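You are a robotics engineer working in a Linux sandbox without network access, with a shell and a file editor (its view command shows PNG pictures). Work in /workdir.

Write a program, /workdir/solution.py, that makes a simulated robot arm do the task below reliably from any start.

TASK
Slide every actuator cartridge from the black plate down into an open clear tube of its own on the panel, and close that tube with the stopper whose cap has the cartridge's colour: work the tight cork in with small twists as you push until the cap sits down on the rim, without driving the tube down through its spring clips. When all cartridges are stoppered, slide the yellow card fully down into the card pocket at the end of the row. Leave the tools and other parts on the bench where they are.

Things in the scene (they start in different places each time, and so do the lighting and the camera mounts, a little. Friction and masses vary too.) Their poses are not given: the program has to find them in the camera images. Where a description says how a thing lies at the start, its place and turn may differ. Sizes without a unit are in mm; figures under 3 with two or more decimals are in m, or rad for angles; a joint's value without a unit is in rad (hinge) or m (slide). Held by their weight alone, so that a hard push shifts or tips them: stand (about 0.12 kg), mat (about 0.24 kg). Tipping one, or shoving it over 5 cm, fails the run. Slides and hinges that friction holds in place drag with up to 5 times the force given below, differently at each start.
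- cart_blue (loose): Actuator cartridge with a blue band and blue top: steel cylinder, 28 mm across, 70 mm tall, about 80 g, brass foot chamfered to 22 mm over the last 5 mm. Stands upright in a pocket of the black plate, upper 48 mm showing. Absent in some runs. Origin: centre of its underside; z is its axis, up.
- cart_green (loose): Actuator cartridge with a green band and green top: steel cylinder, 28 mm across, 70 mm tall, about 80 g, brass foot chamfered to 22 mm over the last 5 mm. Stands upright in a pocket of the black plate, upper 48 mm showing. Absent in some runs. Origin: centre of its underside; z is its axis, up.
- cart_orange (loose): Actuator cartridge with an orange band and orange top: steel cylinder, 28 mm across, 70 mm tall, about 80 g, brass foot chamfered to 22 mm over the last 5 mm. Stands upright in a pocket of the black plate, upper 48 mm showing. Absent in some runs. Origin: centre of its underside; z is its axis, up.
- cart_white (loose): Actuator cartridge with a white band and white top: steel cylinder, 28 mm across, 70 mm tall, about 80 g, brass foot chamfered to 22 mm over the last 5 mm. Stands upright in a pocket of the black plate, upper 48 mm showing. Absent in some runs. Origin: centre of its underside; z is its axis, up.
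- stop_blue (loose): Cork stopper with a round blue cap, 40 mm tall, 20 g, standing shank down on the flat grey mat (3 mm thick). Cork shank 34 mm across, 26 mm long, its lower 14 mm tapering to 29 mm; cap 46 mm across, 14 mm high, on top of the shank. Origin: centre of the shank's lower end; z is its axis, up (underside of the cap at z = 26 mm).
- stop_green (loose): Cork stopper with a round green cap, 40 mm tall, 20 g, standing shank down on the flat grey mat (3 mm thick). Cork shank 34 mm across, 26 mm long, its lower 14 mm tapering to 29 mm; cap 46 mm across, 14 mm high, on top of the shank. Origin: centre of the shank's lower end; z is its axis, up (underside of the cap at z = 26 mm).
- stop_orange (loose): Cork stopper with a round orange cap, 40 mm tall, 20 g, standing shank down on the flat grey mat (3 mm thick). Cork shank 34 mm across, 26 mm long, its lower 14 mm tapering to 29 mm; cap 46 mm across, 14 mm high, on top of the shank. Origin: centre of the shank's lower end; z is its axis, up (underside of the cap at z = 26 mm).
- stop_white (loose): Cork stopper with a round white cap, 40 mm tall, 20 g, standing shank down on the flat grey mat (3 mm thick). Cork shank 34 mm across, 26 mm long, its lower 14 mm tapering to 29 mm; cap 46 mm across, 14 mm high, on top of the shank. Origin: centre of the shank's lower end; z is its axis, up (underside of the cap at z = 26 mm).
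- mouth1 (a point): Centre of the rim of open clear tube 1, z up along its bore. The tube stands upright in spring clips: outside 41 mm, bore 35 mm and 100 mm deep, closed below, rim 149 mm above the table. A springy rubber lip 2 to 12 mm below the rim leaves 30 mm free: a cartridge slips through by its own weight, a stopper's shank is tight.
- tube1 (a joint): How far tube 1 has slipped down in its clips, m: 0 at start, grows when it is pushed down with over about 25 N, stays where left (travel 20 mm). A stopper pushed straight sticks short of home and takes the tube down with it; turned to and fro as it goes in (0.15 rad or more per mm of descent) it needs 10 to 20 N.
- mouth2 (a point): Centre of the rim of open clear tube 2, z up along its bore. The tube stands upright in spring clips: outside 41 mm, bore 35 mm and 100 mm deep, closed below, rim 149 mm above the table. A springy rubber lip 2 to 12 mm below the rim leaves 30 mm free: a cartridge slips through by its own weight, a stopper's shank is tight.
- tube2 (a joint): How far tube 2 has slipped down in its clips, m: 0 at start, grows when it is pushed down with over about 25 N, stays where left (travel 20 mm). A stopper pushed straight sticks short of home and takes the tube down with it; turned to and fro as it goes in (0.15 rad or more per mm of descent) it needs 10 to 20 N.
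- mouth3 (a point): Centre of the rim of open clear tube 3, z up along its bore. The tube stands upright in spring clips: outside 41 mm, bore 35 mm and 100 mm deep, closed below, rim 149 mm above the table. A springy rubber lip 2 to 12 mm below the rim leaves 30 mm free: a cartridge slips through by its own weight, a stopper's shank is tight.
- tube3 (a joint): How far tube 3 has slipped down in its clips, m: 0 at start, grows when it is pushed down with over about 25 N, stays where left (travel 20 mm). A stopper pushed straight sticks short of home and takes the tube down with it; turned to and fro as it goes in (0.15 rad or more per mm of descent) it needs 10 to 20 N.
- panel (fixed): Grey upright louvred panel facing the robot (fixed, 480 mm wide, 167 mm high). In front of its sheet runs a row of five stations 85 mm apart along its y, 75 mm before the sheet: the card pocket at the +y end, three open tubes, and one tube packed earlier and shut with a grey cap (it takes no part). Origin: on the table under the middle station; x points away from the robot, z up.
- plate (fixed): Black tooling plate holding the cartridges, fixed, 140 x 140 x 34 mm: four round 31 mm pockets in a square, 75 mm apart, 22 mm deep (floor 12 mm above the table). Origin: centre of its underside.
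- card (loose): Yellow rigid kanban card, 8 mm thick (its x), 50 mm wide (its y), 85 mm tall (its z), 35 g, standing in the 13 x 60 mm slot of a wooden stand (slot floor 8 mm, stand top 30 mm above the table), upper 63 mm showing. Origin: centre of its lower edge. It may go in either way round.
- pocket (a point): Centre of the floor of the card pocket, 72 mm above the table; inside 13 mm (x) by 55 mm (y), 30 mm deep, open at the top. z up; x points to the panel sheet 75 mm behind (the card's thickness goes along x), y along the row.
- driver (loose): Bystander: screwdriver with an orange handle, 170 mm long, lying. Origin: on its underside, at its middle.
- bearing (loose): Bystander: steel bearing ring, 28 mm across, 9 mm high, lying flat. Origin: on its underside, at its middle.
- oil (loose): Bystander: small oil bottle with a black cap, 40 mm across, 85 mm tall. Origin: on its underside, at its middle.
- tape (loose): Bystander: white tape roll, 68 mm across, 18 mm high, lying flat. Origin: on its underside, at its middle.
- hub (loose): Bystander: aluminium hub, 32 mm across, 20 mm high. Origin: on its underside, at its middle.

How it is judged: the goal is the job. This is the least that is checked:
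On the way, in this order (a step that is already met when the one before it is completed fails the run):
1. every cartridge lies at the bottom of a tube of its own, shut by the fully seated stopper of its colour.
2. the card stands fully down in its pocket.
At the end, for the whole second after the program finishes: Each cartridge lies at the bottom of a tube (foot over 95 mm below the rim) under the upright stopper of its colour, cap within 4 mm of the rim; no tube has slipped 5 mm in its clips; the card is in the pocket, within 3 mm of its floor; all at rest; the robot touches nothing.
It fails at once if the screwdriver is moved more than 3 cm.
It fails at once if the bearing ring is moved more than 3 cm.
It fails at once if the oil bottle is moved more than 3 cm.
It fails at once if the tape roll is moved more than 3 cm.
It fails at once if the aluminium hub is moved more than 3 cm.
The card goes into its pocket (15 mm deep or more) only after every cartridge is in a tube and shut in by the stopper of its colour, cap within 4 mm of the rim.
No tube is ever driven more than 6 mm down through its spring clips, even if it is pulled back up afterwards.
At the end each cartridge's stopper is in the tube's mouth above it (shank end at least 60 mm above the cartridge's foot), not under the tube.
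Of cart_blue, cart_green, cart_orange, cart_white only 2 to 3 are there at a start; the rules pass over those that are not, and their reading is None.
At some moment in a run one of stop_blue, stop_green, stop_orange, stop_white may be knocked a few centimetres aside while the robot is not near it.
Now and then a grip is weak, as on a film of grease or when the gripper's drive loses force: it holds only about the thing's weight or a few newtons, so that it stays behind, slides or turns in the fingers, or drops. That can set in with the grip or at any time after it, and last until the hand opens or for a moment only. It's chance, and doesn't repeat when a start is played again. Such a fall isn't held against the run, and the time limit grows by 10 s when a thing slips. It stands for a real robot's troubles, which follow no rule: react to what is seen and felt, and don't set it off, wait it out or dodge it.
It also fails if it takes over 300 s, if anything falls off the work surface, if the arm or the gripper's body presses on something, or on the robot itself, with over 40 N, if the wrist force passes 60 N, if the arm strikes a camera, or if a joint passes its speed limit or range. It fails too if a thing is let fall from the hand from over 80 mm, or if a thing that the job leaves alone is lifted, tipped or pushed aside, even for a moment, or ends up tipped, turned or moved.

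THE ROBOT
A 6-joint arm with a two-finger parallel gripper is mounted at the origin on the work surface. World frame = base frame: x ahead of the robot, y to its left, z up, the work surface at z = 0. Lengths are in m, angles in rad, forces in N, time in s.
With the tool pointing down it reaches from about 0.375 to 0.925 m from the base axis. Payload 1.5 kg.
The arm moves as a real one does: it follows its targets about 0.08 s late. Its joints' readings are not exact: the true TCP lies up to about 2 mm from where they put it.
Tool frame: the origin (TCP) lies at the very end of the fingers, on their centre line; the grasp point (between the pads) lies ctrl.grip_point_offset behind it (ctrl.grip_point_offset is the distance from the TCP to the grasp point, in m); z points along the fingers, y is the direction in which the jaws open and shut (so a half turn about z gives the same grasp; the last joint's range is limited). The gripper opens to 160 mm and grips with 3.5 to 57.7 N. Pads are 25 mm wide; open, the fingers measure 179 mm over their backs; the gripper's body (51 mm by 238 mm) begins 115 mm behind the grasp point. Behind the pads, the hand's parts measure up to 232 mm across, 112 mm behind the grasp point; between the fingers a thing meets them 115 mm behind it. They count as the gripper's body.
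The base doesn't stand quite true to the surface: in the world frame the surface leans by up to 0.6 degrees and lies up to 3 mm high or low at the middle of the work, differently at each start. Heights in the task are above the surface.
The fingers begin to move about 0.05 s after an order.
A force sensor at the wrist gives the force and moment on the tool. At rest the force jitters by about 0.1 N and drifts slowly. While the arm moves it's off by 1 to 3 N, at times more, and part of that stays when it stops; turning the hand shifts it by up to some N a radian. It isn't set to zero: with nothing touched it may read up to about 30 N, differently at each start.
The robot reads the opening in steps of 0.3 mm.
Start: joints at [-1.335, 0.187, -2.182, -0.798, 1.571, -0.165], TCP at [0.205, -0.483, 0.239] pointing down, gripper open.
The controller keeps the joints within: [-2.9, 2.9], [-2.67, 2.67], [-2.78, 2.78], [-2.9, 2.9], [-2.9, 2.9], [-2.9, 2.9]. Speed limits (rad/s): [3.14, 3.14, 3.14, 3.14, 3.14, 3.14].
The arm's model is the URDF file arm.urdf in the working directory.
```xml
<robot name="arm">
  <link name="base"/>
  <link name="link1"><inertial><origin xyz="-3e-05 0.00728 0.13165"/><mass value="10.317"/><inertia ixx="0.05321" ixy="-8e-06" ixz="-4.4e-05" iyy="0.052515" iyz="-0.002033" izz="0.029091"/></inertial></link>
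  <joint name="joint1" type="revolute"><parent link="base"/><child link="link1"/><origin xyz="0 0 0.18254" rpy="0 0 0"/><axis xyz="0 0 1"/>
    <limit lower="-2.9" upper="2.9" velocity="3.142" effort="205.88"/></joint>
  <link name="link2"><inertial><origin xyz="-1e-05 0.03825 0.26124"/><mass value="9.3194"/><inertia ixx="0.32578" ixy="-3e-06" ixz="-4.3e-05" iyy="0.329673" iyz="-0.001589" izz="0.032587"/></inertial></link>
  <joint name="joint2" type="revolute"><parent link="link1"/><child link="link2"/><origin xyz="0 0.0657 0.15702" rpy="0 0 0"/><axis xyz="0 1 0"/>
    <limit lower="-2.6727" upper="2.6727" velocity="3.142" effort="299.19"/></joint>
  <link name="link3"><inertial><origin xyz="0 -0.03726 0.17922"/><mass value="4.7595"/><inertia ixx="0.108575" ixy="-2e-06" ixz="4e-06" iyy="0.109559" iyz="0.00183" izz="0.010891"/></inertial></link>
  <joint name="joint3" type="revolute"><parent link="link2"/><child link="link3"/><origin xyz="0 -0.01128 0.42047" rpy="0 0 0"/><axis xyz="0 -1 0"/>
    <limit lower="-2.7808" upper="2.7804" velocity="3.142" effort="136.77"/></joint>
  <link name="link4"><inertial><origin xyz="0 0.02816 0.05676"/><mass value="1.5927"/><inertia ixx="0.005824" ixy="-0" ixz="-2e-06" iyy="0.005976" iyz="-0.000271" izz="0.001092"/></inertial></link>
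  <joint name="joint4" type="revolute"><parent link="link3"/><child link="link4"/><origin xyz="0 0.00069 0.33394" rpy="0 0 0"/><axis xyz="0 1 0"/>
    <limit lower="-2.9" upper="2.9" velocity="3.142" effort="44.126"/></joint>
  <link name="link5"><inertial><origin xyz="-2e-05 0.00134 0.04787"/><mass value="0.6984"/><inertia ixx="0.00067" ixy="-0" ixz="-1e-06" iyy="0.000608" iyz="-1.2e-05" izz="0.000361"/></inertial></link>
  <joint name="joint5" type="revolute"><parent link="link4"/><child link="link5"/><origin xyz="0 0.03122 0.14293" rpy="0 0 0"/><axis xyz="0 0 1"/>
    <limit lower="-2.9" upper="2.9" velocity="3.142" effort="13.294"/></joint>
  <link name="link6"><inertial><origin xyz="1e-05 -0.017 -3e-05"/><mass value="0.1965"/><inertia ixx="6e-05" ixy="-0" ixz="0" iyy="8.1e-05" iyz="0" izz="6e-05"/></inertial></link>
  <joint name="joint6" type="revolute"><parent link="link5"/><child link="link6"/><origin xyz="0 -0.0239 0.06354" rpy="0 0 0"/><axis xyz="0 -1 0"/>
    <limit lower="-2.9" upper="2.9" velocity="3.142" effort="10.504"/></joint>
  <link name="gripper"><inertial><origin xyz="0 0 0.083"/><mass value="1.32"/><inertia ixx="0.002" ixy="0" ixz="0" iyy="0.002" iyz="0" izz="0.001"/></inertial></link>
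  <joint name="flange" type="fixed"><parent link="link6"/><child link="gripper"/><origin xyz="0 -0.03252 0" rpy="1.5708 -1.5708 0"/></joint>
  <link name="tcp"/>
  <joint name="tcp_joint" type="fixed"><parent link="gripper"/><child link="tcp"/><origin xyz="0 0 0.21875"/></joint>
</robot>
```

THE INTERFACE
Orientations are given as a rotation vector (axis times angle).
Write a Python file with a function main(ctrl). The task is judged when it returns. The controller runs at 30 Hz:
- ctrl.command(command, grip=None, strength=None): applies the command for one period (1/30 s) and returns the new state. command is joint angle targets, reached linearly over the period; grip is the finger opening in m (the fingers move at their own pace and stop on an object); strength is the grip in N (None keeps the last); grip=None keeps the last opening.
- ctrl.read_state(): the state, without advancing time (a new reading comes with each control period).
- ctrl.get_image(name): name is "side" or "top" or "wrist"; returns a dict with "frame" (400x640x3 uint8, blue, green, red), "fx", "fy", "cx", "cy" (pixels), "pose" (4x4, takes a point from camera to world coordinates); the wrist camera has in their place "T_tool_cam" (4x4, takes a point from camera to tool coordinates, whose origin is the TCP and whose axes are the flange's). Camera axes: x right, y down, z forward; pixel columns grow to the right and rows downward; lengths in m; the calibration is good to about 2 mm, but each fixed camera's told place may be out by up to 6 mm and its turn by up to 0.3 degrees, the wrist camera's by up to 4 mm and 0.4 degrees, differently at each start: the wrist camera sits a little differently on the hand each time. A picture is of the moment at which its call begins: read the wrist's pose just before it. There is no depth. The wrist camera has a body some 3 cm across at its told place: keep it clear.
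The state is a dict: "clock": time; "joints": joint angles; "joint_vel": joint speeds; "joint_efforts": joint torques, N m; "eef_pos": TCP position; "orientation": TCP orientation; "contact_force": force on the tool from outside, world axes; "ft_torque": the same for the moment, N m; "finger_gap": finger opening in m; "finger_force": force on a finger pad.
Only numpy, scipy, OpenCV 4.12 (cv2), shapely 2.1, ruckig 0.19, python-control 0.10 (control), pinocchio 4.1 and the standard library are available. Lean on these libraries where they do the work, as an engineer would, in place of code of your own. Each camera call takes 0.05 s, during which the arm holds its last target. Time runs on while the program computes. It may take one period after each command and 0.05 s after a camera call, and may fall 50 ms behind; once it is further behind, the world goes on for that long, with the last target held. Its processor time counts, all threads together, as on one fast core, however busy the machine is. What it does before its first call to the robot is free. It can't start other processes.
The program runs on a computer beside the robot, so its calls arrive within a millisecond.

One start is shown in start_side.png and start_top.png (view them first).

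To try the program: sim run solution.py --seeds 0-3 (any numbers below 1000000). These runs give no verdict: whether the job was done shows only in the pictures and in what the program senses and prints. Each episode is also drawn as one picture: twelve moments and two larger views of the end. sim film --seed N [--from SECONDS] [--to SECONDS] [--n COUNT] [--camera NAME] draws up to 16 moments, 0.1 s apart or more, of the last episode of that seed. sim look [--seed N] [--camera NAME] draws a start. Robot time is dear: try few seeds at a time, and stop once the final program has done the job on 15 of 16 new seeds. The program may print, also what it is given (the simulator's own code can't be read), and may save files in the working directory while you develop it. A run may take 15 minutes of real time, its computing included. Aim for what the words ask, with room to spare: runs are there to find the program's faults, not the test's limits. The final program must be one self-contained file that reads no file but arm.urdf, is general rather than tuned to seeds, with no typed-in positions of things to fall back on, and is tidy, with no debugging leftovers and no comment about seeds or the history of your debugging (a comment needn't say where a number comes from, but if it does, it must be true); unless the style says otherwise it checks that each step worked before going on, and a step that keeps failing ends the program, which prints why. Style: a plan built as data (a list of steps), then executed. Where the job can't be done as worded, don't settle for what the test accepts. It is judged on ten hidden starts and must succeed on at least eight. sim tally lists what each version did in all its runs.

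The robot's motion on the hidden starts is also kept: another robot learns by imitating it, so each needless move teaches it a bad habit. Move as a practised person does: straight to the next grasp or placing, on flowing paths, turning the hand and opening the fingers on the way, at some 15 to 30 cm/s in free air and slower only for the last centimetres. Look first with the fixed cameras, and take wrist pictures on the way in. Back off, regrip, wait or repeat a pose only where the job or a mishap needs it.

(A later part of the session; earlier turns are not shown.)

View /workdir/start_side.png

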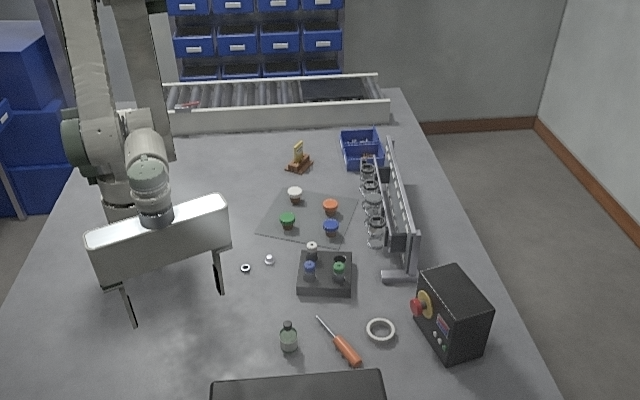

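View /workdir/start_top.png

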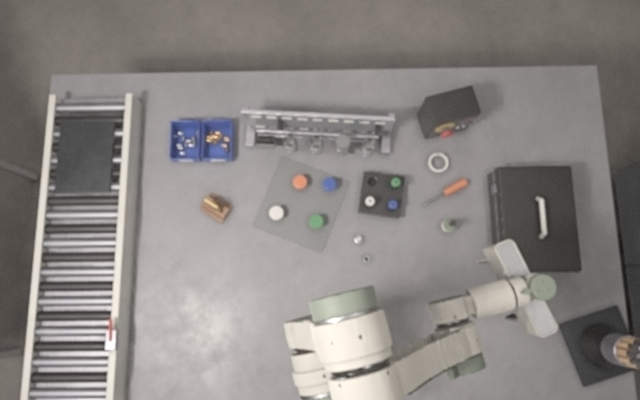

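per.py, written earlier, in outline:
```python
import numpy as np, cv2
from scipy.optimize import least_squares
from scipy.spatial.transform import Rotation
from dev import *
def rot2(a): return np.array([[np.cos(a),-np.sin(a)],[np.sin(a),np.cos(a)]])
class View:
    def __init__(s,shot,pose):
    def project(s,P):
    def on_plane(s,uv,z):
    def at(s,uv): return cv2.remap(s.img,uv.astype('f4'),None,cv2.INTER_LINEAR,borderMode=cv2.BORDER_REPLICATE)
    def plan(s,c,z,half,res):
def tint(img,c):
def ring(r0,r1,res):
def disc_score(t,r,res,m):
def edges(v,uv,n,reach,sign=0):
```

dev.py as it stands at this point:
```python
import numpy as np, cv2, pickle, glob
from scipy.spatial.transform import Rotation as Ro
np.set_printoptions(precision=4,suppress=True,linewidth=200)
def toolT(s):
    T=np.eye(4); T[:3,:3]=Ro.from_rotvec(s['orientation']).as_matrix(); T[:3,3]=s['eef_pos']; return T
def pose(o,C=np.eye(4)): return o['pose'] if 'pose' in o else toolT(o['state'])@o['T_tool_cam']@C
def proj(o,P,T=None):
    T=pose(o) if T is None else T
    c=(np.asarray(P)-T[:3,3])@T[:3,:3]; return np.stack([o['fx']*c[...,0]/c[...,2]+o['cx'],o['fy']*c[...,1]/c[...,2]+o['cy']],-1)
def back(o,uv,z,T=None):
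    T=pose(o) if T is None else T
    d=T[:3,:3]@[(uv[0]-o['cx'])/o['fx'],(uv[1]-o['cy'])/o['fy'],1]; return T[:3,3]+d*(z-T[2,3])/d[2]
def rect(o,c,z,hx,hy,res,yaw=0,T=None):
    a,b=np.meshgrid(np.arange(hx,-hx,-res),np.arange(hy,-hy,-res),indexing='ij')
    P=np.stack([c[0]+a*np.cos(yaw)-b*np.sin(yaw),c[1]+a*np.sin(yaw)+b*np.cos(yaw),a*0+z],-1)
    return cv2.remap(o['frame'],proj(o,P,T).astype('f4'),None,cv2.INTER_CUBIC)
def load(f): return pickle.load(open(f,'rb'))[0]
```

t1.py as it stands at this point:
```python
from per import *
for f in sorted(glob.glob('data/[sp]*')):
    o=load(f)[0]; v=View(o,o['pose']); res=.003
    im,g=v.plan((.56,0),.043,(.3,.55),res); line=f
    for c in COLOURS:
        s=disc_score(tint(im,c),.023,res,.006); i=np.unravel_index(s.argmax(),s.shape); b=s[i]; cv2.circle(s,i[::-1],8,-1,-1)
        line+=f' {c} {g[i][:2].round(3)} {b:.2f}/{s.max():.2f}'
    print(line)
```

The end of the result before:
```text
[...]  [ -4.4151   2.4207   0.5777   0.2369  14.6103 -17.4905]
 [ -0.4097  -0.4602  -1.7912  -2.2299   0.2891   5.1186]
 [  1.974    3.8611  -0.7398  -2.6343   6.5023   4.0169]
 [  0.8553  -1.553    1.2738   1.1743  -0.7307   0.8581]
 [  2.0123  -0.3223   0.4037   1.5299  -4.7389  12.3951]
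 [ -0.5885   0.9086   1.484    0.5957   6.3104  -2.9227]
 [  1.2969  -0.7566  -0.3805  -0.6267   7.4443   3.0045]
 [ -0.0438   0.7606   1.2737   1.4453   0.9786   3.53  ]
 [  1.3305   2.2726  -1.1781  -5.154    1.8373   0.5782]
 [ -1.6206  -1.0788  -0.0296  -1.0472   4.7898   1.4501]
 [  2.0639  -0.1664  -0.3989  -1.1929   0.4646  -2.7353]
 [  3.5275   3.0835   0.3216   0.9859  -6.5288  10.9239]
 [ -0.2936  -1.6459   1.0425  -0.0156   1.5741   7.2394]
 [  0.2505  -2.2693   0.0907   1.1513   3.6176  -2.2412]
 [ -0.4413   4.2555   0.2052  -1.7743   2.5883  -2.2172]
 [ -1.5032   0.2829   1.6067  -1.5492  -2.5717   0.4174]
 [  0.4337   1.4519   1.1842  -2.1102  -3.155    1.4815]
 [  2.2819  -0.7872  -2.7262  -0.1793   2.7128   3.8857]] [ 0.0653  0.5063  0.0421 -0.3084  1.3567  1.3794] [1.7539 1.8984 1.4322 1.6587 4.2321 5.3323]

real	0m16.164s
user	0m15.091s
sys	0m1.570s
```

```bash
cd /workdir; cat >> per.py <<'E'
def corr(x):
    C=np.eye(4); C[:3,:3]=Rotation.from_rotvec(x[3:6]).as_matrix(); C[:3,3]=x[:3]; return C
E
cat > t5.py <<'E'
from per import *
import matplotlib
E
python3 -c "import matplotlib" ; cat > t5.py <<'E'
from per import *
f='data/p188265.pkl'; C=corr(np.array([ 1.5927,0.9627,0.6065,2.5792,-1.425,5.8608])*1e-3)
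e=[o for o in load(f) if o['tag']!='start']
# rim search
a=np.linspace(0,2*np.pi,40,endpoint=False); u=np.c_[np.cos(a),np.sin(a),0*a]
def sc(x,vs):
    t=0
    for v in vs:
      for k in (0,-1,-2):
        c=np.r_[x[:2]+rot2(x[2])@[0,.085*k],x[3]]
        for r in (.0175,.0205):
            t+=np.minimum(abs(v.at(v.project(c+u*(r+.0008))[None])-v.at(v.project(c+u*(r-.0008))[None])).mean(2),.2).mean()
    return -t
vs=[View(e[i],pose(e[i],C)) for i in (3,4,5,6,7)]
from scipy.optimize import minimize
s=minimize(sc,[.683,.002,-.075,.149],args=(vs,),method='Nelder-Mead',options=dict(initial_simplex=np.array([.683,.002,-.075,.149])+np.r_[np.zeros((1,4)),np.diag([.002,.002,.01,.002])],xatol=1e-5)); print(s.x,s.fun)
x=s.x; rows=[]
for z,i in ((.149,5),(.102,7),(.167,5),(.167,7)):
    im=rect(e[i],x[:2]+rot2(x[2])@[.035,0],z+x[3]-.149,.07,.27,1/3000,x[2],pose(e[i],C))
    for k in range(-2,3): cv2.circle(im,(810+255*k,315),61,(0,0,255))
    for xx in range(-30,110,10): cv2.line(im,(0,315-3*xx),(15,315-3*xx),(0,0,255))
    rows.append(im)
cv2.imwrite('m.png',np.vstack(rows))
# rail edges seen from each view, as rays in the panel's x-z plane
for i in (2,3,4,5,6,7):
    v=View(e[i],pose(e[i],C)); xs=np.arange(.015,.12,.00025); ys=np.linspace(-.1,.05,30)
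    g=np.stack(np.meshgrid(xs,ys,indexing='ij'),-1)@rot2(x[2]).T+x[:2]; P=np.dstack([g,g[...,0]*0+x[3]])
    p=np.median(v.at(v.project(P)).mean(2),1); d=np.gradient(p)
    pk=[(round(xs[j]*1e3,1),round(float(d[j]),2)) for j in range(1,len(d)-1) if abs(d[j])>.025 and abs(d[j])>=max(abs(d[j-1]),abs(d[j+1]))]
    print((rot2(-x[2])@(v.pose[:2,3]-x[:2])*1e3).round(1),round((v.pose[2,3]-x[3])*1e3,1),[(float(a),b) for a,b in pk])
E
python3 t5.py
```

View /workdir/m.png

```text
[ 0.6855 -0.     -0.0792  0.1493] -4.859413146972656
[-127.5 -116.7] 368.4 [(16.2, 0.03), (21.3, 0.1), (21.8, 0.09), (27.5, -0.14)]
[-53.    2.5] 349.5 [(24.5, 0.13), (30.3, -0.24), (37.8, 0.05), (44.3, -0.06), (68.0, 0.05), (72.3, -0.1), (73.3, -0.07), (74.3, 0.03)]
[-26.1  -8.2] 331.0 [(19.3, 0.03), (26.3, 0.13), (29.3, -0.03), (32.0, -0.23), (45.0, 0.03), (47.0, 0.04), (49.3, -0.04), (68.3, 0.04), (73.0, -0.07), (81.5, 0.14), (82.5, 0.14), (84.3, -0.04), (86.0, 0.04), (93.8, -0.14)]
[ 30.  -31.5] 290.1 [(30.3, 0.12), (34.8, 0.03), (36.3, -0.24), (60.0, 0.06), (62.3, -0.03), (73.0, -0.06), (79.0, 0.14), (79.8, 0.09), (81.5, -0.04), (83.3, 0.04), (84.5, -0.03), (87.5, 0.03), (90.0, -0.04), (91.0, -0.16)]
[27.1  7.3] 277.4 [(17.5, 0.03), (29.8, 0.14), (35.3, -0.2), (58.5, 0.06), (60.3, -0.04), (72.5, -0.06), (73.5, -0.04), (74.3, 0.03), (78.8, 0.11), (79.5, 0.11), (81.3, -0.04), (83.0, 0.03), (90.8, -0.11)]
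[20.6 88.3] 248.8 [(16.0, 0.03), (17.2, 0.04), (19.5, -0.09), (28.3, 0.13), (34.0, -0.17), (54.5, 0.05), (56.8, -0.05), (68.0, 0.03), (71.3, -0.07), (72.3, -0.03), (78.3, 0.08), (78.8, 0.09), (90.8, -0.05)]
```

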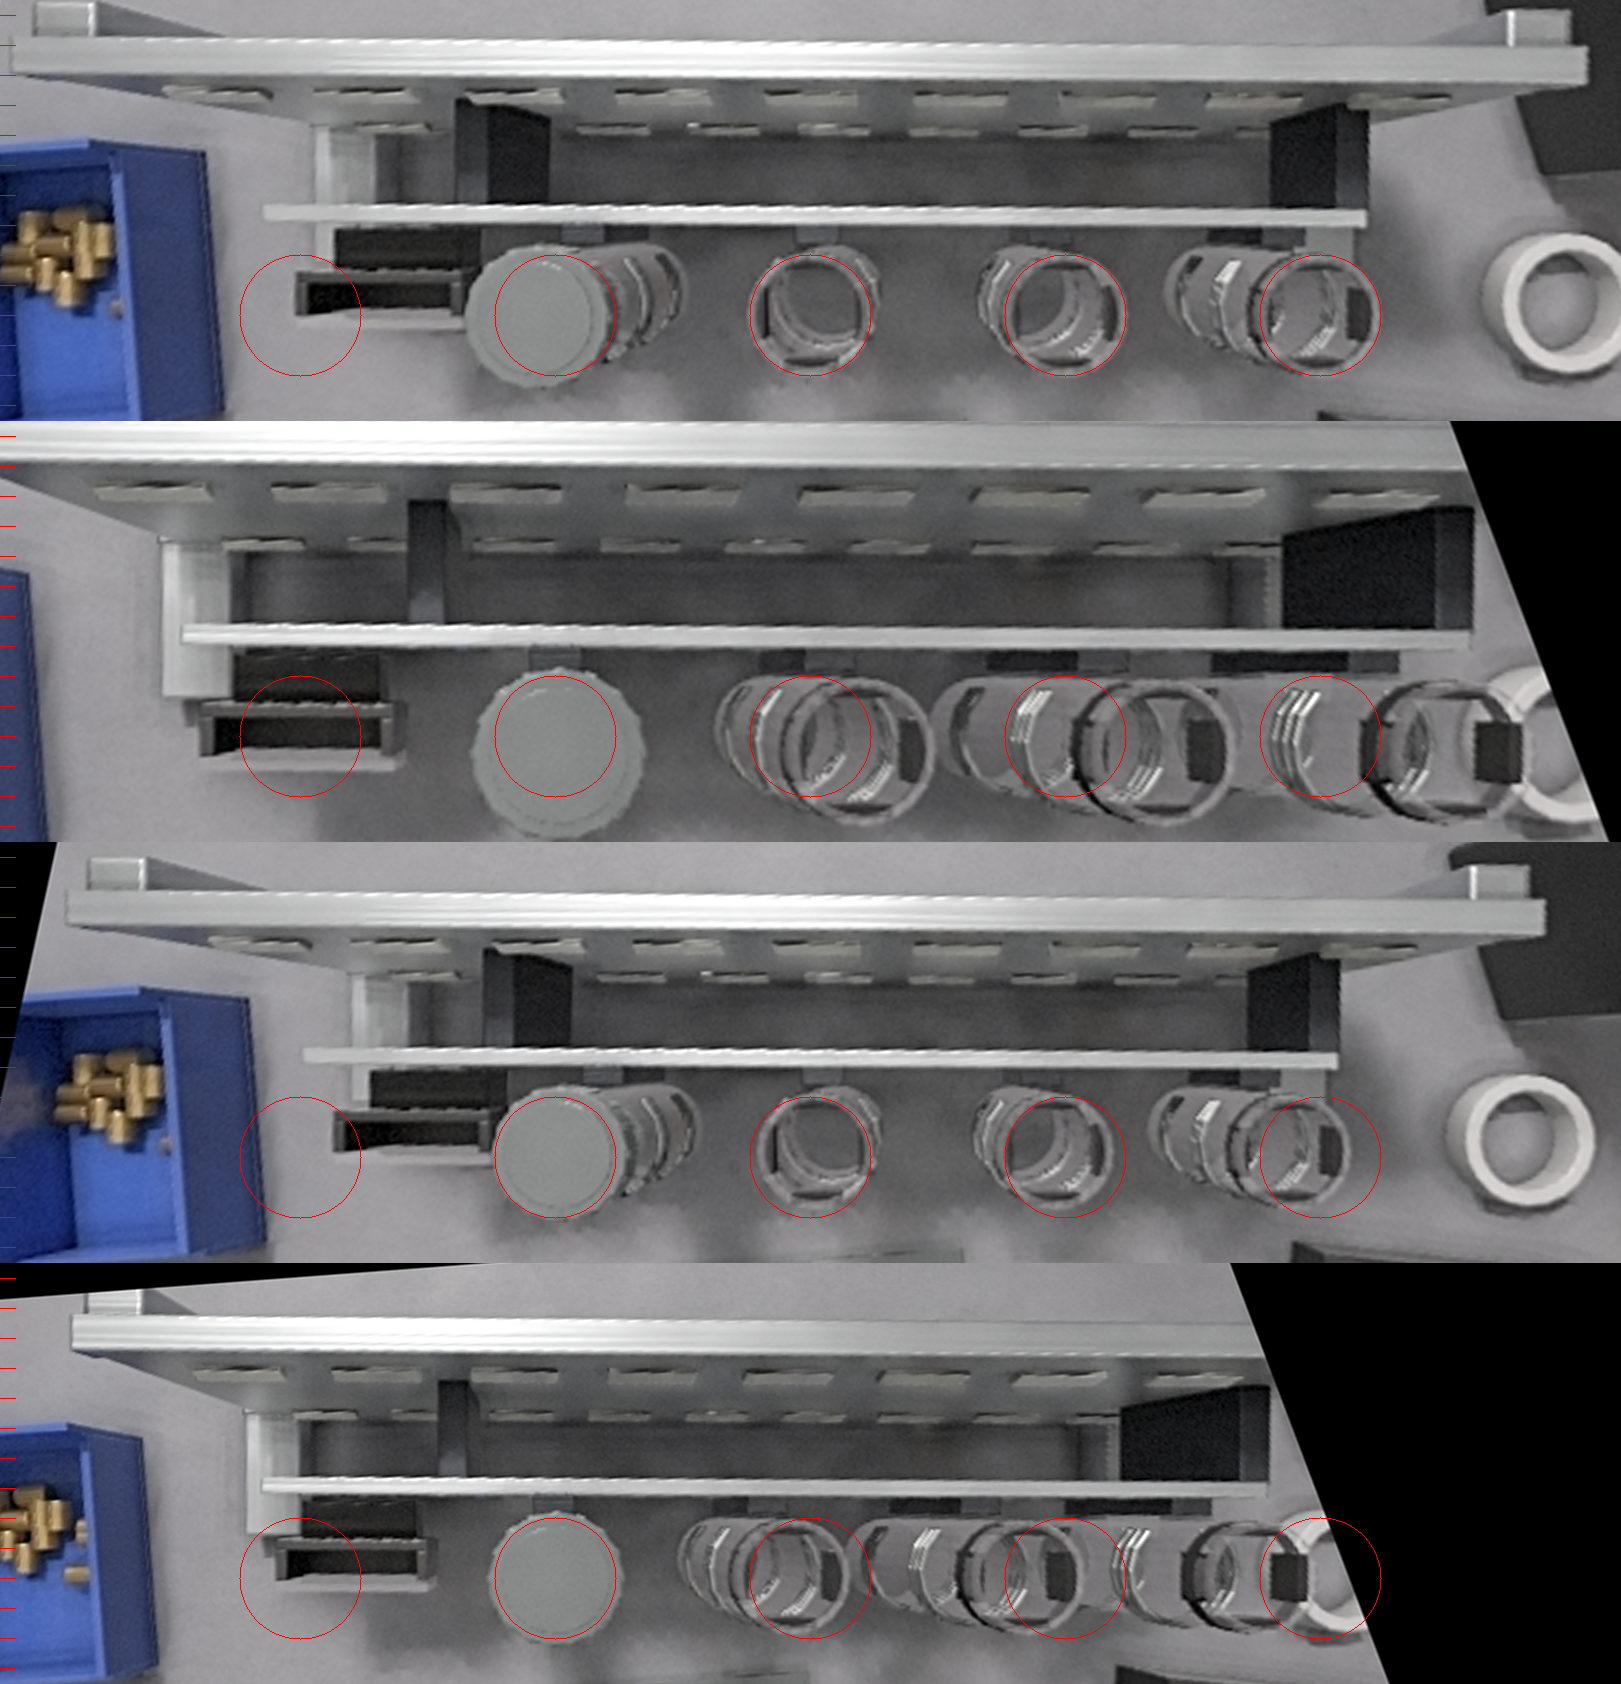

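```bash
cd /workdir; cat > part1.py <<'E'
"""Pack actuator cartridges into tubes, stopper them by colour, then file the card.

The top camera gives a rough layout, from which a plan (a list of steps) is built.
The wrist camera, calibrated against the finger pads, corrects each target on the
way in; the force sensor guides the last millimetres.  Lengths are in metres.
"""
import itertools
from dataclasses import dataclass, field
from typing import Callable, NamedTuple

import cv2
import numpy as np
import pinocchio as pin
from ruckig import InputParameter, Ruckig, Trajectory
from scipy.optimize import least_squares
from scipy.spatial.transform import Rotation
from shapely import Point, affinity, box, unary_union

DT = 1 / 30
COLOURS = ("blue", "green", "orange", "white")

# The panel, in its own frame.
TUBE_STATIONS = (0.085, 0.0, -0.085, -0.170)
POCKET_STATION = 0.170
RIM_Z, RIM_RADIUS, BORE_RADIUS = 0.149, 0.0205, 0.0175
POCKET_FLOOR_Z, POCKET_TOP_Z = 0.072, 0.102
PANEL_TOP_Z = 0.167
SHEET_RAIL = (0.077, 0.089, 0.246, PANEL_TOP_Z)     # x from, x to, half length, z
CLIP_RAIL = (0.0295, 0.0355, 0.197, 0.129)

CAP_RADIUS, CAP_HEIGHT, SHANK_LENGTH = 0.023, 0.014, 0.026
CARTRIDGE_RADIUS = 0.014
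CARD_THICKNESS, CARD_WIDTH = 0.008, 0.050
PLATE_SIDE, PLATE_TOP_Z, PLATE_PITCH = 0.140, 0.034, 0.075


class Kind(NamedTuple):
    """What the parts of one sort have in common."""
    name: str
    height: float
    top_z: float        # height of its top where it starts
    width: float        # between the pads
    bite: float         # how far below its top the fingertips go
    opening: float
    strength: float


CARTRIDGE = Kind("cartridge", 0.070, 0.082, 0.028, 0.024, 0.052, 40.0)
STOPPER = Kind("stopper", 0.040, 0.043, 0.046, 0.014, 0.068, 55.0)
CARD = Kind("card", 0.085, 0.093, 0.008, 0.024, 0.034, 35.0)


@dataclass
class Part:
    kind: Kind
    colour: str
    top: np.ndarray     # centre of its top face
    yaw: float = 0.0    # direction of the card's width

    def __str__(self):
        return f"{self.colour} {self.kind.name}"


class Mishap(Exception):
    """A step did not work; it may be tried again."""


# ------------------------------------------------------------------ geometry

def transform(position, rotvec):
    T = np.eye(4)
    T[:3, :3], T[:3, 3] = cv2.Rodrigues(np.asarray(rotvec, float))[0], position
    return T


def placed(pose):
    """Frame of an upright thing at pose (x, y, z, yaw)."""
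    return transform(pose[:3], (0, 0, pose[3]))


def apply(T, points):
    return np.asarray(points) @ T[:3, :3].T + T[:3, 3]


def wrap(angle, period=2 * np.pi):
    return (angle + period / 2) % period - period / 2


class Outline(NamedTuple):
    """Points on a thing's visible edges, each with a second point just outside."""
    points: np.ndarray
    outside: np.ndarray
    sign: np.ndarray    # +1 brighter inside, -1 darker inside, 0 either

    def __add__(self, other):
        return Outline(*map(np.concatenate, zip(self, other)))

    def only(self, keep):
        return Outline(*(a[keep] for a in self))

    def moved(self, T):
        return Outline(apply(T, self.points), apply(T, self.outside), self.sign)


def circle(centre, radius, count=32):
    angle = np.linspace(0, 2 * np.pi, count, endpoint=False)
    out = np.c_[np.cos(angle), np.sin(angle), np.zeros(count)]
    return Outline(centre + radius * out, centre + (radius + 1e-3) * out, np.zeros(count))


def segment(a, b, out, sign, count):
    points = np.linspace(a, b, 2 * count + 1)[1::2]
    return Outline(points, points + 1e-3 * np.array(out), np.full(count, sign))


def rectangle(x0, x1, y0, y1, z, sign, along_y, along_x):
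    return (segment((x0, y0, z), (x0, y1, z), (-1, 0, 0), sign, along_y)
            + segment((x1, y0, z), (x1, y1, z), (1, 0, 0), sign, along_y)
            + segment((x0, y0, z), (x1, y0, z), (0, -1, 0), sign, along_x)
            + segment((x0, y1, z), (x1, y1, z), (0, 1, 0), sign, along_x))


def rail_outline(rail):
    x0, x1, half, z = rail
    return rectangle(x0, x1, -half, half, z, 1, 14, 3)


def rim_outline(centre):
    return circle(centre, RIM_RADIUS) + circle(centre, BORE_RADIUS)


def pocket_outline():
    return rectangle(-0.0065, 0.0065, POCKET_STATION - 0.0275, POCKET_STATION + 0.0275,
                     POCKET_TOP_Z, -1, 6, 3)


def card_outline():
    return rectangle(-CARD_WIDTH / 2, CARD_WIDTH / 2, -CARD_THICKNESS / 2, CARD_THICKNESS / 2,
                     0, 0, 5, 14)


def pad_outline(gap, side):
    """The dark pad of one finger in the tool frame, as the wrist camera sees it."""
    half, tip, root = 0.0113, -0.0021, -0.0689
    face = side * (gap / 2 + (0.00085 if side > 0 else 0.0))    # one pad is studded
    back = side * (gap / 2 + 0.0024)
    return (segment((half, face, tip), (-half, face, tip), (0, -side, 1), -1, 10)
            + segment((-half, face, tip), (-half, face, root), (-1, -side, 0), -1, 12)
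            + segment((-half, back, root), (half, back, root), (0, side, -1), -1, 10)
            + segment((half, back, root), (half, back, tip), (1, side, 0), -1, 12))


# -------------------------------------------------------------------- vision

class View:
    """One picture, scaled so that the bench is a neutral grey of 1, and its camera."""

    def __init__(self, shot, pose):
        frame = shot["frame"]
        grey = np.median(frame[::8, ::8].reshape(-1, 3), axis=0)
        self.image = cv2.multiply(frame, (*(1 / grey), 0), dtype=cv2.CV_32F)
        self.focal = np.array([shot["fx"], shot["fy"]])
        self.centre = np.array([shot["cx"], shot["cy"]])
        self.pose = pose

    def project(self, points):
        local = (points - self.pose[:3, 3]) @ self.pose[:3, :3]
        return local[..., :2] / local[..., 2:] * self.focal + self.centre

    def shows(self, points, margin=4):
        uv = self.project(points)
        return np.all((uv > margin) & (uv < np.array(self.image.shape[1::-1]) - margin), axis=-1)

    def sample(self, uv):
        return cv2.remap(self.image, uv.astype(np.float32), None, cv2.INTER_LINEAR,
                         borderMode=cv2.BORDER_REPLICATE)

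    def colours_at(self, points):
        return self.sample(self.project(points)[None])[0]

    def plan_view(self, centre, half_size, step):
        """The picture resampled on a level grid about centre, and that grid."""
        dx, dy = (np.arange(-h, h, step) for h in half_size)
        grid = centre + np.stack(np.meshgrid(dx, dy, [0.0], indexing="ij"), axis=-1)[:, :, 0]
        return self.sample(self.project(grid)), grid

    def normals(self, outline, points):
        """Pixels of an outline's points (or shifted copies) and outward unit normals."""
        uv = self.project(points)
        out = self.project(points + outline.outside - outline.points) - uv
        return uv, out / np.linalg.norm(out, axis=-1, keepdims=True)

    def contrast(self, uv, normal, sign):
        step = self.sample(uv - 0.7 * normal) - self.sample(uv + 0.7 * normal)
        return np.where(sign == 0, np.linalg.norm(step, axis=-1) / 3 ** 0.5, sign * step.mean(-1))

    def best_of(self, outline, frames):
        """Index of the frame that lays the outline best on the picture's edges."""
        frames = np.array(frames)
        uv, out = (self.project(p @ frames[:, :3, :3].transpose(0, 2, 1) + frames[:, None, :3, 3])
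                   for p in (outline.points, outline.outside))
        normal = (out - uv) / np.linalg.norm(out - uv, axis=-1, keepdims=True)
        return np.clip(self.contrast(uv, normal, outline.sign), -0.2, 0.2).sum(1).argmax()

    def search(self, outline, pose, *axes):
        """Best pose (x, y, z, yaw) over a grid; axes are (index, half range, step)."""
        offsets = list(itertools.product(*(np.arange(-r, r + s / 2, s) for _, r, s in axes)))
        poses = np.tile(pose, (len(offsets), 1))
        poses[:, [a[0] for a in axes]] += offsets
        return poses[self.best_of(outline, [placed(p) for p in poses])]

    def fit(self, outline, frame_of, start, spread, reaches=(2.0, 1.5)):
        """Adjust parameters until the outline, moved by frame_of(parameters), lies on
        the nearest edges.  Returns them and the share of the outline that agrees."""
        start, spread = np.array(start, float), np.array(spread)
        value = start
        for reach in reaches:
            model = outline.moved(frame_of(value))
            uv, normal = self.normals(model, model.points)
            along = np.arange(-reach - 0.25, reach + 0.3, 0.25)[:, None]
            strength = self.contrast(uv + along[..., None] * normal, normal, model.sign)
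            peak = strength.argmax(0)
            found = (peak > 0) & (peak < len(along) - 1) & (strength.max(0) > 0.03)
            slopes = [self.project(apply(frame_of(value + d), outline.points)) - uv
                      for d in np.diag(spread)]
            A = np.vstack([(np.array(slopes) * normal).sum(-1).T[found] / 0.4, np.eye(len(spread))])
            b = np.r_[along[peak[found], 0] / 0.4, (start - value) / spread]
            result = least_squares(lambda x: A @ x - b, np.zeros(len(spread)), lambda x: A,
                                   loss="cauchy", max_nfev=10)
            value = value + result.x * spread
        return value, np.sum(np.abs(result.fun[:found.sum()]) < 1.5) / len(found)


def tint(image, colour):
    """How strongly each pixel shows a colour."""
    b, g, r = np.moveaxis(image, -1, 0)
    if colour == "blue":
        return b - np.maximum(g, r)
    if colour == "green":
        return 1.6 * (g - np.maximum(b, r))
    if colour == "orange":
        return np.minimum(r - g, 0.7 * (r - b))
    if colour == "yellow":
        return g - b - np.maximum(r - g, 0)
    return 0.6 * (np.minimum(np.minimum(b, g), r) - 1)


def ring_kernel(inner, outer, step):
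    n = int(np.ceil(outer / step))
    distance = np.hypot(*np.mgrid[-n:n + 1, -n:n + 1]) * step
    return ((distance >= inner) & (distance <= outer)).astype(np.uint8)


def bar_kernel(length, width, yaw, step, size):
    """A soft-edged bar whose weights add up to 1."""
    x, y = np.mgrid[-size:size + 1, -size:size + 1] * step
    along, across = x * np.cos(yaw) + y * np.sin(yaw), y * np.cos(yaw) - x * np.sin(yaw)
    bar = np.clip(np.minimum(length / 2 - abs(along), width / 2 - abs(across)) / step + 0.5, 0, 1)
    return (bar / bar.sum()).astype(np.float32)


def peak_of(score):
    return np.unravel_index(score.argmax(), score.shape)


def disc_score(shade, radius, step):
    """High where a disc of this radius shows the shade and its surroundings do not."""
    slack = 0.002 + 1.3 * step
    inside = cv2.erode(shade, ring_kernel(0.4 * radius, radius - slack, step))
    return inside - cv2.dilate(shade, ring_kernel(radius + 1.6 * slack, radius + 1.6 * slack + step, step))


# ------------------------------------------------- the layout, from the top camera

WORK_CENTRE, WORK_HALF_SIZE, COARSE = (0.56, 0.0), (0.36, 0.60), 0.003


def work_area(view, z):
    return view.plan_view(np.r_[WORK_CENTRE, z], WORK_HALF_SIZE, COARSE)


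def find_panel(view):
    """Pose (x, y, z, yaw) of the panel, from its two bright rails and dark pocket."""
    image, grid = work_area(view, PANEL_TOP_Z)
    grey = image.mean(2)
    ridge = np.clip(grey - np.maximum(np.roll(grey, 4, 0), np.roll(grey, -4, 0)), -0.1, 0.2)
    middle = (grey.shape[1] / 2, grey.shape[0] / 2)
    lines = []
    for yaw in np.arange(-0.4, 0.4, 0.0125):
        warp = cv2.getRotationMatrix2D(middle, np.degrees(yaw), 1)
        turned = cv2.warpAffine(ridge, warp, grey.shape[::-1], flags=cv2.WARP_INVERSE_MAP | cv2.INTER_LINEAR)
        score = cv2.blur(turned, (int(2 * SHEET_RAIL[2] / COARSE), 1))
        row, column = peak_of(score)
        lines.append((score.max(), yaw, *(warp @ (column, row, 1))[::-1]))
    _, yaw, row, column = max(lines)
    line = np.r_[grid[0, 0, :2] + COARSE * np.array([row, column]), 0, yaw]
    outline = rail_outline(SHEET_RAIL) + rail_outline(CLIP_RAIL) + pocket_outline()
    poses = []
    for rail in (SHEET_RAIL, CLIP_RAIL):      # the brightest line may be either rail
        pose = np.r_[apply(placed(line), (-(rail[0] + rail[1]) / 2, 0, 0)), yaw]
        pose = view.search(outline, pose, (0, 0.015, 0.003), (1, 0.06, 0.003))
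        poses.append(view.search(outline, pose, (0, 0.003, 0.001), (1, 0.006, 0.002), (3, 0.015, 0.005)))
    return poses[view.best_of(outline, [placed(p) for p in poses])]


def roughness(view, panel, station):
    """How much the picture varies where a cap would be on a station: little if one is."""
    centre = apply(placed(panel), (0, station, RIM_Z + CAP_HEIGHT))
    points = np.vstack([circle(centre, r, 16).points for r in (0.005, 0.010, 0.015)])
    grey = view.colours_at(points).mean(1)
    return grey.std() / grey.mean()


def find_cartridges(view):
    """The cartridges that stand in the pockets of the dark square plate."""
    image, grid = work_area(view, PLATE_TOP_Z)
    dark = np.clip(1 - image.max(2), 0, 0.45)
    squares = []
    for yaw in np.arange(0, np.pi / 2, np.pi / 24):
        inner, outer = (bar_kernel(s, s, yaw, COARSE, 44) for s in (PLATE_SIDE, PLATE_SIDE + 0.04))
        score = cv2.filter2D(dark, -1, inner - outer)
        squares.append((score.max(), yaw, tuple(grid[peak_of(score)])))
    _, yaw, centre = max(squares)
    plate = placed(np.r_[centre[:2], CARTRIDGE.top_z, yaw])
    parts = []
    for corner in itertools.product((-PLATE_PITCH / 2, PLATE_PITCH / 2), repeat=2):
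        image, grid = view.plan_view(apply(plate, (*corner, 0)), (0.027, 0.027), 0.0015)
        kernel = ring_kernel(0.004, 0.010, 0.0015).astype(np.float32)
        scores = {c: cv2.filter2D(tint(image, c), -1, kernel / kernel.sum()) for c in COLOURS}
        colour = max(COLOURS, key=lambda c: scores[c].max())
        if scores[colour].max() > 0.08:
            parts.append(Part(CARTRIDGE, colour, grid[peak_of(scores[colour])]))
    return parts


def find_stoppers(view, cartridges):
    image, grid = work_area(view, STOPPER.top_z)
    parts = []
    for colour in COLOURS:
        score = disc_score(tint(image, colour), CAP_RADIUS, COARSE)
        for cartridge in cartridges:
            score[np.linalg.norm(grid - cartridge.top, axis=2) < 0.06] = 0
        if score.max() > 0.08:
            parts.append(Part(STOPPER, colour, grid[peak_of(score)]))
    return parts


def card_in(image, grid, step, yaws):
    """The bright yellow bar that is the card's top edge: (score, position, yaw)."""
    yellow = np.maximum(tint(image, "yellow"), 0) * image[..., 1]
    size = int(0.045 / step)
    bars = []
    for yaw in yaws:
        kernel = (bar_kernel(CARD_WIDTH, CARD_THICKNESS, yaw, step, size)
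                  - bar_kernel(CARD_WIDTH + 0.012, 3 * CARD_THICKNESS, yaw, step, size))
        score = cv2.filter2D(yellow, -1, kernel)
        bars.append((score.max(), tuple(grid[peak_of(score)]), yaw))
    return max(bars)


def find_card(view):
    """The card: yellow, on the brown stand, and not among the brass in the blue bins."""
    image, grid = work_area(view, CARD.top_z)
    near = lambda shade, size: cv2.blur(np.maximum(shade, 0), (int(size / COARSE),) * 2)
    score = (near(tint(image, "yellow"), 0.02) * near(tint(image, "orange"), 0.07)
             * (near(tint(image, "blue"), 0.07) < 0.04) * near(image[..., 1], 0.07))
    patch = view.plan_view(grid[peak_of(score)], (0.06, 0.06), 0.0015)
    score, top, yaw = card_in(*patch, 0.0015, np.arange(0, np.pi, 0.05))
    return Part(CARD, "yellow", np.array(top), yaw) if score > 0.02 else None


# --------------------------------------------------- close looks, with the wrist camera

def calibrate_wrist_camera(shot, gap):
    """The camera's true place on the hand, from where it sees the finger pads."""
    told = shot["T_tool_cam"]
    view = View(shot, told)
    view.image = np.log(view.image + 0.1) / 2
    pads = [pad_outline(gap, side) for side in (-1, 1)]
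    shifts = []
    for pad in pads:
        pose = view.search(pad, np.zeros(4), (0, 0.008, 0.0007), (1, 0.010, 0.0007))
        shifts.append(pose[:3])
    matched = np.vstack([view.project(pad.points + s) for pad, s in zip(pads, shifts)])
    both = pads[0] + pads[1]
    spread = np.array([0.0023] * 3 + [0.004] * 3)

    def frame_of(error):
        return told @ np.linalg.inv(told @ transform(error[:3], error[3:]))

    def misfit(x):
        return np.r_[(view.project(apply(frame_of(x * spread), both.points)) - matched).ravel() / 4, x]

    error = least_squares(misfit, np.zeros(6)).x * spread
    error, agreement = view.fit(both, frame_of, error, spread, (3.0, 2.0, 1.5))
    return told @ transform(error[:3], error[3:]), agreement


def top_outline(view, kind, top):
    """Outline of an upright part's top, about that top's centre."""
    if kind is CARD:
        return card_outline()
    outline = circle(np.zeros(3), kind.width / 2 - 0.0003, 48)
    if kind is STOPPER:     # on the camera's side the cap's lower edge is the clear one
        facing = outline.points @ (view.pose[:3, 3] - top) > CAP_RADIUS ** 2
        for points in outline[:2]:
            points[facing, 2] -= CAP_HEIGHT - 0.001
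    return outline


def locate(view, part, reach):
    """Pose (x, y, z, yaw) of an upright part's top near where it should be, or None."""
    half, step = (reach + 0.04,) * 2, 0.002
    image, grid = view.plan_view(part.top, half, step)
    if part.kind is CARD:
        score, top, yaw = card_in(image, grid, step, part.yaw + np.arange(-0.3, 0.31, 0.1))
        pose = view.search(card_outline(), np.r_[top, yaw], (0, 0.006, 0.001), (1, 0.006, 0.001),
                           (3, 0.06, 0.06))
    else:
        scores = disc_score(tint(image, part.colour), part.kind.width / 2, step)
        scores[np.linalg.norm(grid - part.top, axis=2) > reach] = 0
        score, pose = scores.max(), np.r_[grid[peak_of(scores)], 0]
        pose = view.search(top_outline(view, part.kind, pose[:3]), pose,
                           (0, 0.005, 0.001), (1, 0.005, 0.001))
    if score < 0.03:
        return None
    pose, agreement = view.fit(top_outline(view, part.kind, pose[:3]), placed, pose,
                               (0.003, 0.003, 1e-5, 0.1 if part.kind is CARD else 1e-5))
    return pose if agreement > 0.45 else None


def panel_outline(open_stations):
    outline = rail_outline(CLIP_RAIL) + pocket_outline()
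    for station in TUBE_STATIONS:
        if station in open_stations:
            outline += rim_outline(np.array([0, station, RIM_Z]))
        else:
            outline += circle(np.array([0, station, RIM_Z + CAP_HEIGHT - 0.001]), CAP_RADIUS - 0.0003)
    return outline


def refine_panel(view, panel, outline, rough):
    """Fit the panel's pose to the visible part of its outline."""
    if rough:
        panel = view.search(outline.only(outline.sign > 0), panel, (0, 0.016, 0.001), (3, 0.024, 0.006))
        panel = view.search(outline, panel, (1, 0.018, 0.001), (2, 0.008, 0.002))
    panel = view.search(outline, panel, (0, 0.003, 0.001), (1, 0.003, 0.001), (2, 0.002, 0.002))
    return view.fit(outline, placed, panel, (0.002, 0.002, 0.002, 0.005))
E
cat > t6.py <<'E'
from part1 import *
from dev import load,glob,toolT
import time
np.set_printoptions(precision=4,suppress=True,linewidth=200)
ims=[]
for f in sorted(glob.glob('data/[sp]*')):
    L=load(f); t=time.process_time(); v=View(L[0],L[0]['pose']); p=find_panel(v); cs=find_cartridges(v); ss=find_stoppers(v,cs); cd=find_card(v); t1=time.process_time()
    C,ag=calibrate_wrist_camera(L[2],L[2]['state']['finger_gap']); t2=time.process_time(); E=np.linalg.inv(L[2]['T_tool_cam'])@C
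    vs=View(L[1],L[1]['pose'])
    loc=apply(np.linalg.inv(placed(p)),[s.top for s in ss]); d=min(np.hypot(l[0],max(abs(l[1])-.2,0)) for l in loc)
    print(f[5:12],p,np.array([roughness(v,p,s) for s in TUBE_STATIONS]).round(2),np.array([roughness(vs,p,s) for s in TUBE_STATIONS]).round(2),len(cs),len(ss),'d',round(d,3),(np.r_[E[:3,3],cv2.Rodrigues(E[:3,:3])[0].ravel()]*1e3).round(1),round(ag,2),round(t1-t,2),round(t2-t1,2))
    im=L[0]['frame'].copy()
    for q in v.project((rail_outline(SHEET_RAIL)+rail_outline(CLIP_RAIL)+pocket_outline()).moved(placed(p)).points): im[int(q[1]+.5),int(q[0]+.5)]=(0,0,255)
    for s in cs+ss: cv2.putText(im,s.colour[0].upper() if s.kind is STOPPER else s.colour[0],tuple(v.project(s.top).round().astype(int)),0,.4,(0,255,255))
    for q in v.project(card_outline().moved(placed(np.r_[cd.top,cd.yaw])).points): im[int(q[1]+.5),int(q[0]+.5)]=(255,0,0)
    ims.append(im[85:285,140:500])
cv2.imwrite('m.png',np.vstack([np.hstack(ims[i:i+4]) for i in range(0,28,4)]))
E
OMP_NUM_THREADS=1 python3 t6.py
```

View /workdir/m.png

```text
p188265 [ 0.6853  0.0015  0.     -0.08  ] [0.03 0.15 0.13 0.13] [0.04 0.31 0.42 0.36] 1 4 d 0.14 [ 1.4  1.   0.6  3.3 -0.6  5.1] 0.91 0.49 0.1
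p2.pkl [ 0.6954 -0.0155  0.     -0.0725] [0.01 0.12 0.14 0.17] [0.06 0.52 0.6  0.59] 3 4 d 0.136 [-0.5 -1.7 -1.4  0.5 -0.5 -1.5] 0.91 0.66 0.11
p209497 [ 0.6133  0.0069  0.     -0.0425] [0.12 0.12 0.02 0.12] [0.57 0.55 0.04 0.47] 0 4 d 0.159 [-1.1  4.  -1.  -0.1  0.8 -1.6] 0.95 0.5 0.08
p248256 [ 0.6799 -0.0105  0.     -0.0175] [0.01 0.09 0.08 0.11] [0.08 0.62 0.59 0.6 ] 0 4 d 0.078 [-1.4  0.1  2.6  0.8  2.3  4.2] 0.97 0.54 0.09
s194234 [ 0.5742 -0.1442  0.     -0.0125] [0.13 0.12 0.11 0.02] [0.5  0.48 0.45 0.24] 2 4 d 0.04 [-2.8  3.   0.7  1.5 -1.8 -3.8] 0.98 0.59 0.09
s199430 [ 0.6952 -0.0011  0.     -0.0275] [0.02 0.17 0.16 0.18] [0.04 0.55 0.5  0.55] 2 4 d 0.15 [-2.1  1.4 -1.6 -1.1 -1.9  1.4] 0.95 0.52 0.06
s199657 [ 0.5575 -0.0609  0.     -0.075 ] [0.13 0.16 0.11 0.02] [0.38 0.35 0.38 0.05] 2 4 d 0.072 [-0.7 -1.5 -2.4  1.2 -3.9 -0.7] 0.98 0.54 0.08
s200864 [0.6738 0.0134 0.     0.0125] [0.01 0.12 0.09 0.14] [0.05 0.38 0.45 0.53] 3 4 d 0.165 [-0.5 -1.3 -2.  -3.5  4.4  2.4] 0.98 0.53 0.08
s203651 [ 0.6675 -0.0142  0.     -0.085 ] [0.12 0.01 0.11 0.11] [0.35 0.06 0.26 0.26] 0 4 d 0.079 [3.  0.7 2.5 0.6 4.2 0.4] 0.89 0.44 0.06
s205939 [ 0.6752 -0.0206  0.     -0.07  ] [0.09 0.02 0.09 0.1 ] [0.49 0.18 0.62 0.59] 0 4 d 0.077 [-0.7 -1.7  1.8  1.6  0.8 -1.7] 1.0 0.35 0.06
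s207869 [ 0.6796 -0.0156  0.     -0.0575] [0.17 0.16 0.02 0.17] [0.26 0.37 0.05 0.43] 2 4 d 0.123 [ 0.2  1.3  2.8 -0.3  2.5  1.4] 0.95 0.39 0.06
s210433 [ 0.6599 -0.0395  0.      0.02  ] [0.1  0.02 0.1  0.11] [0.31 0.04 0.48 0.4 ] 0 4 d 0.082 [-0.4 -0.1 -1.8 -0.7  0.1  4.9] 0.94 0.35 0.06
s210837 [ 0.664  0.     0.    -0.005] [0.12 0.12 0.01 0.16] [0.39 0.36 0.38 0.27] 2 4 d 0.051 [ 2.5  3.8 -0.6 -2.9  4.4  4.6] 0.93 0.39 0.06
s212713 [ 0.6481 -0.0363  0.     -0.03  ] [0.11 0.11 0.01 0.13] [0.45 0.5  0.03 0.55] 3 4 d 0.168 [ 0.8 -1.7  1.5 -0.1 -0.6  0.3] 0.97 0.43 0.08
s216062 [ 0.6691 -0.0343  0.     -0.07  ] [0.01 0.17 0.17 0.17] [0.04 0.48 0.52 0.57] 3 4 d 0.097 [-0.9 -0.6  2.7  2.1  2.  -1.8] 0.93 0.55 0.09
s217268 [ 0.6681 -0.0397  0.     -0.035 ] [0.12 0.02 0.12 0.14] [0.42 0.03 0.35 0.41] 0 4 d 0.079 [-0.2  1.   1.6  0.9  4.1 -3.6] 0.92 0.48 0.08
s219656 [ 0.636  0.026  0.    -0.015] [0.08 0.01 0.09 0.1 ] [0.32 0.14 0.4  0.38] 0 4 d 0.086 [ 1.4 -1.  -0.2 -2.   7.1  3. ] 0.98 0.49 0.08
s221627 [ 0.629 -0.058  0.     0.   ] [0.01 0.1  0.11 0.11] [0.03 0.38 0.39 0.43] 2 4 d 0.173 [-0.2  1.   1.3  2.9  1.6  3.3] 1.0 0.55 0.08
s221735 [ 0.6188 -0.0096  0.     -0.075 ] [0.11 0.08 0.02 0.12] [0.39 0.18 0.02 0.37] 0 4 d 0.104 [ 1.6  2.3 -1.  -4.9  0.8  1.1] 0.93 0.56 0.1
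s222678 [ 0.6266 -0.0529  0.      0.0575] [0.09 0.02 0.14 0.09] [0.29 0.1  0.56 0.55] 2 4 d 0.239 [-1.9 -1.3  0.2 -2.5  6.1  1.1] 0.93 0.64 0.1
s223316 [ 0.6793  0.0362  0.     -0.075 ] [0.13 0.01 0.1  0.12] [0.3  0.02 0.33 0.39] 1 4 d 0.039 [ 2.2 -0.8 -0.2 -5.  -0.  -2.9] 0.97 0.57 0.1
s233562 [ 0.655  -0.0052  0.     -0.0275] [0.09 0.11 0.11 0.01] [0.38 0.23 0.14 0.07] 2 4 d 0.133 [ 0.8  2.8  2.9  1.8 -1.2 -3.9] 0.98 0.59 0.1
s234525 [ 0.6496  0.0106  0.     -0.0375] [0.12 0.02 0.11 0.12] [0.32 0.03 0.3  0.33] 0 4 d 0.102 [-0.5 -1.8  1.2 -1.   2.4  7.1] 0.99 0.55 0.1
s238533 [0.6586 0.0116 0.     0.0275] [0.09 0.01 0.09 0.09] [0.53 0.05 0.3  0.37] 3 4 d 0.085 [ 0.2 -2.1  0.1  2.1  4.1 -2.3] 0.98 0.6 0.1
s242687 [ 0.6648 -0.037   0.     -0.0425] [0.09 0.02 0.1  0.09] [0.28 0.03 0.26 0.31] 0 4 d 0.136 [-0.9  4.5  0.2 -0.7  4.4 -3.1] 0.98 0.55 0.1
s243299 [ 0.6512 -0.0485  0.     -0.0425] [0.02 0.09 0.1  0.11] [0.13 0.59 0.69 0.64] 3 4 d 0.12 [-1.4  0.3  1.7 -1.7 -3.1  1. ] 0.94 0.6 0.1
s245910 [ 0.6998 -0.0136  0.     -0.07  ] [0.03 0.09 0.07 0.08] [0.32 0.48 0.49 0.59] 3 4 d 0.208 [ 0.3  1.7  1.2 -1.  -2.6  1.4] 0.99 0.4 0.05
s247506 [ 0.6281  0.0196  0.     -0.06  ] [0.09 0.02 0.1  0.1 ] [0.32 0.13 0.33 0.39] 0 4 d 0.125 [ 2.2 -0.6 -2.6  0.9  3.5  4.3] 0.98 0.36 0.06
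```

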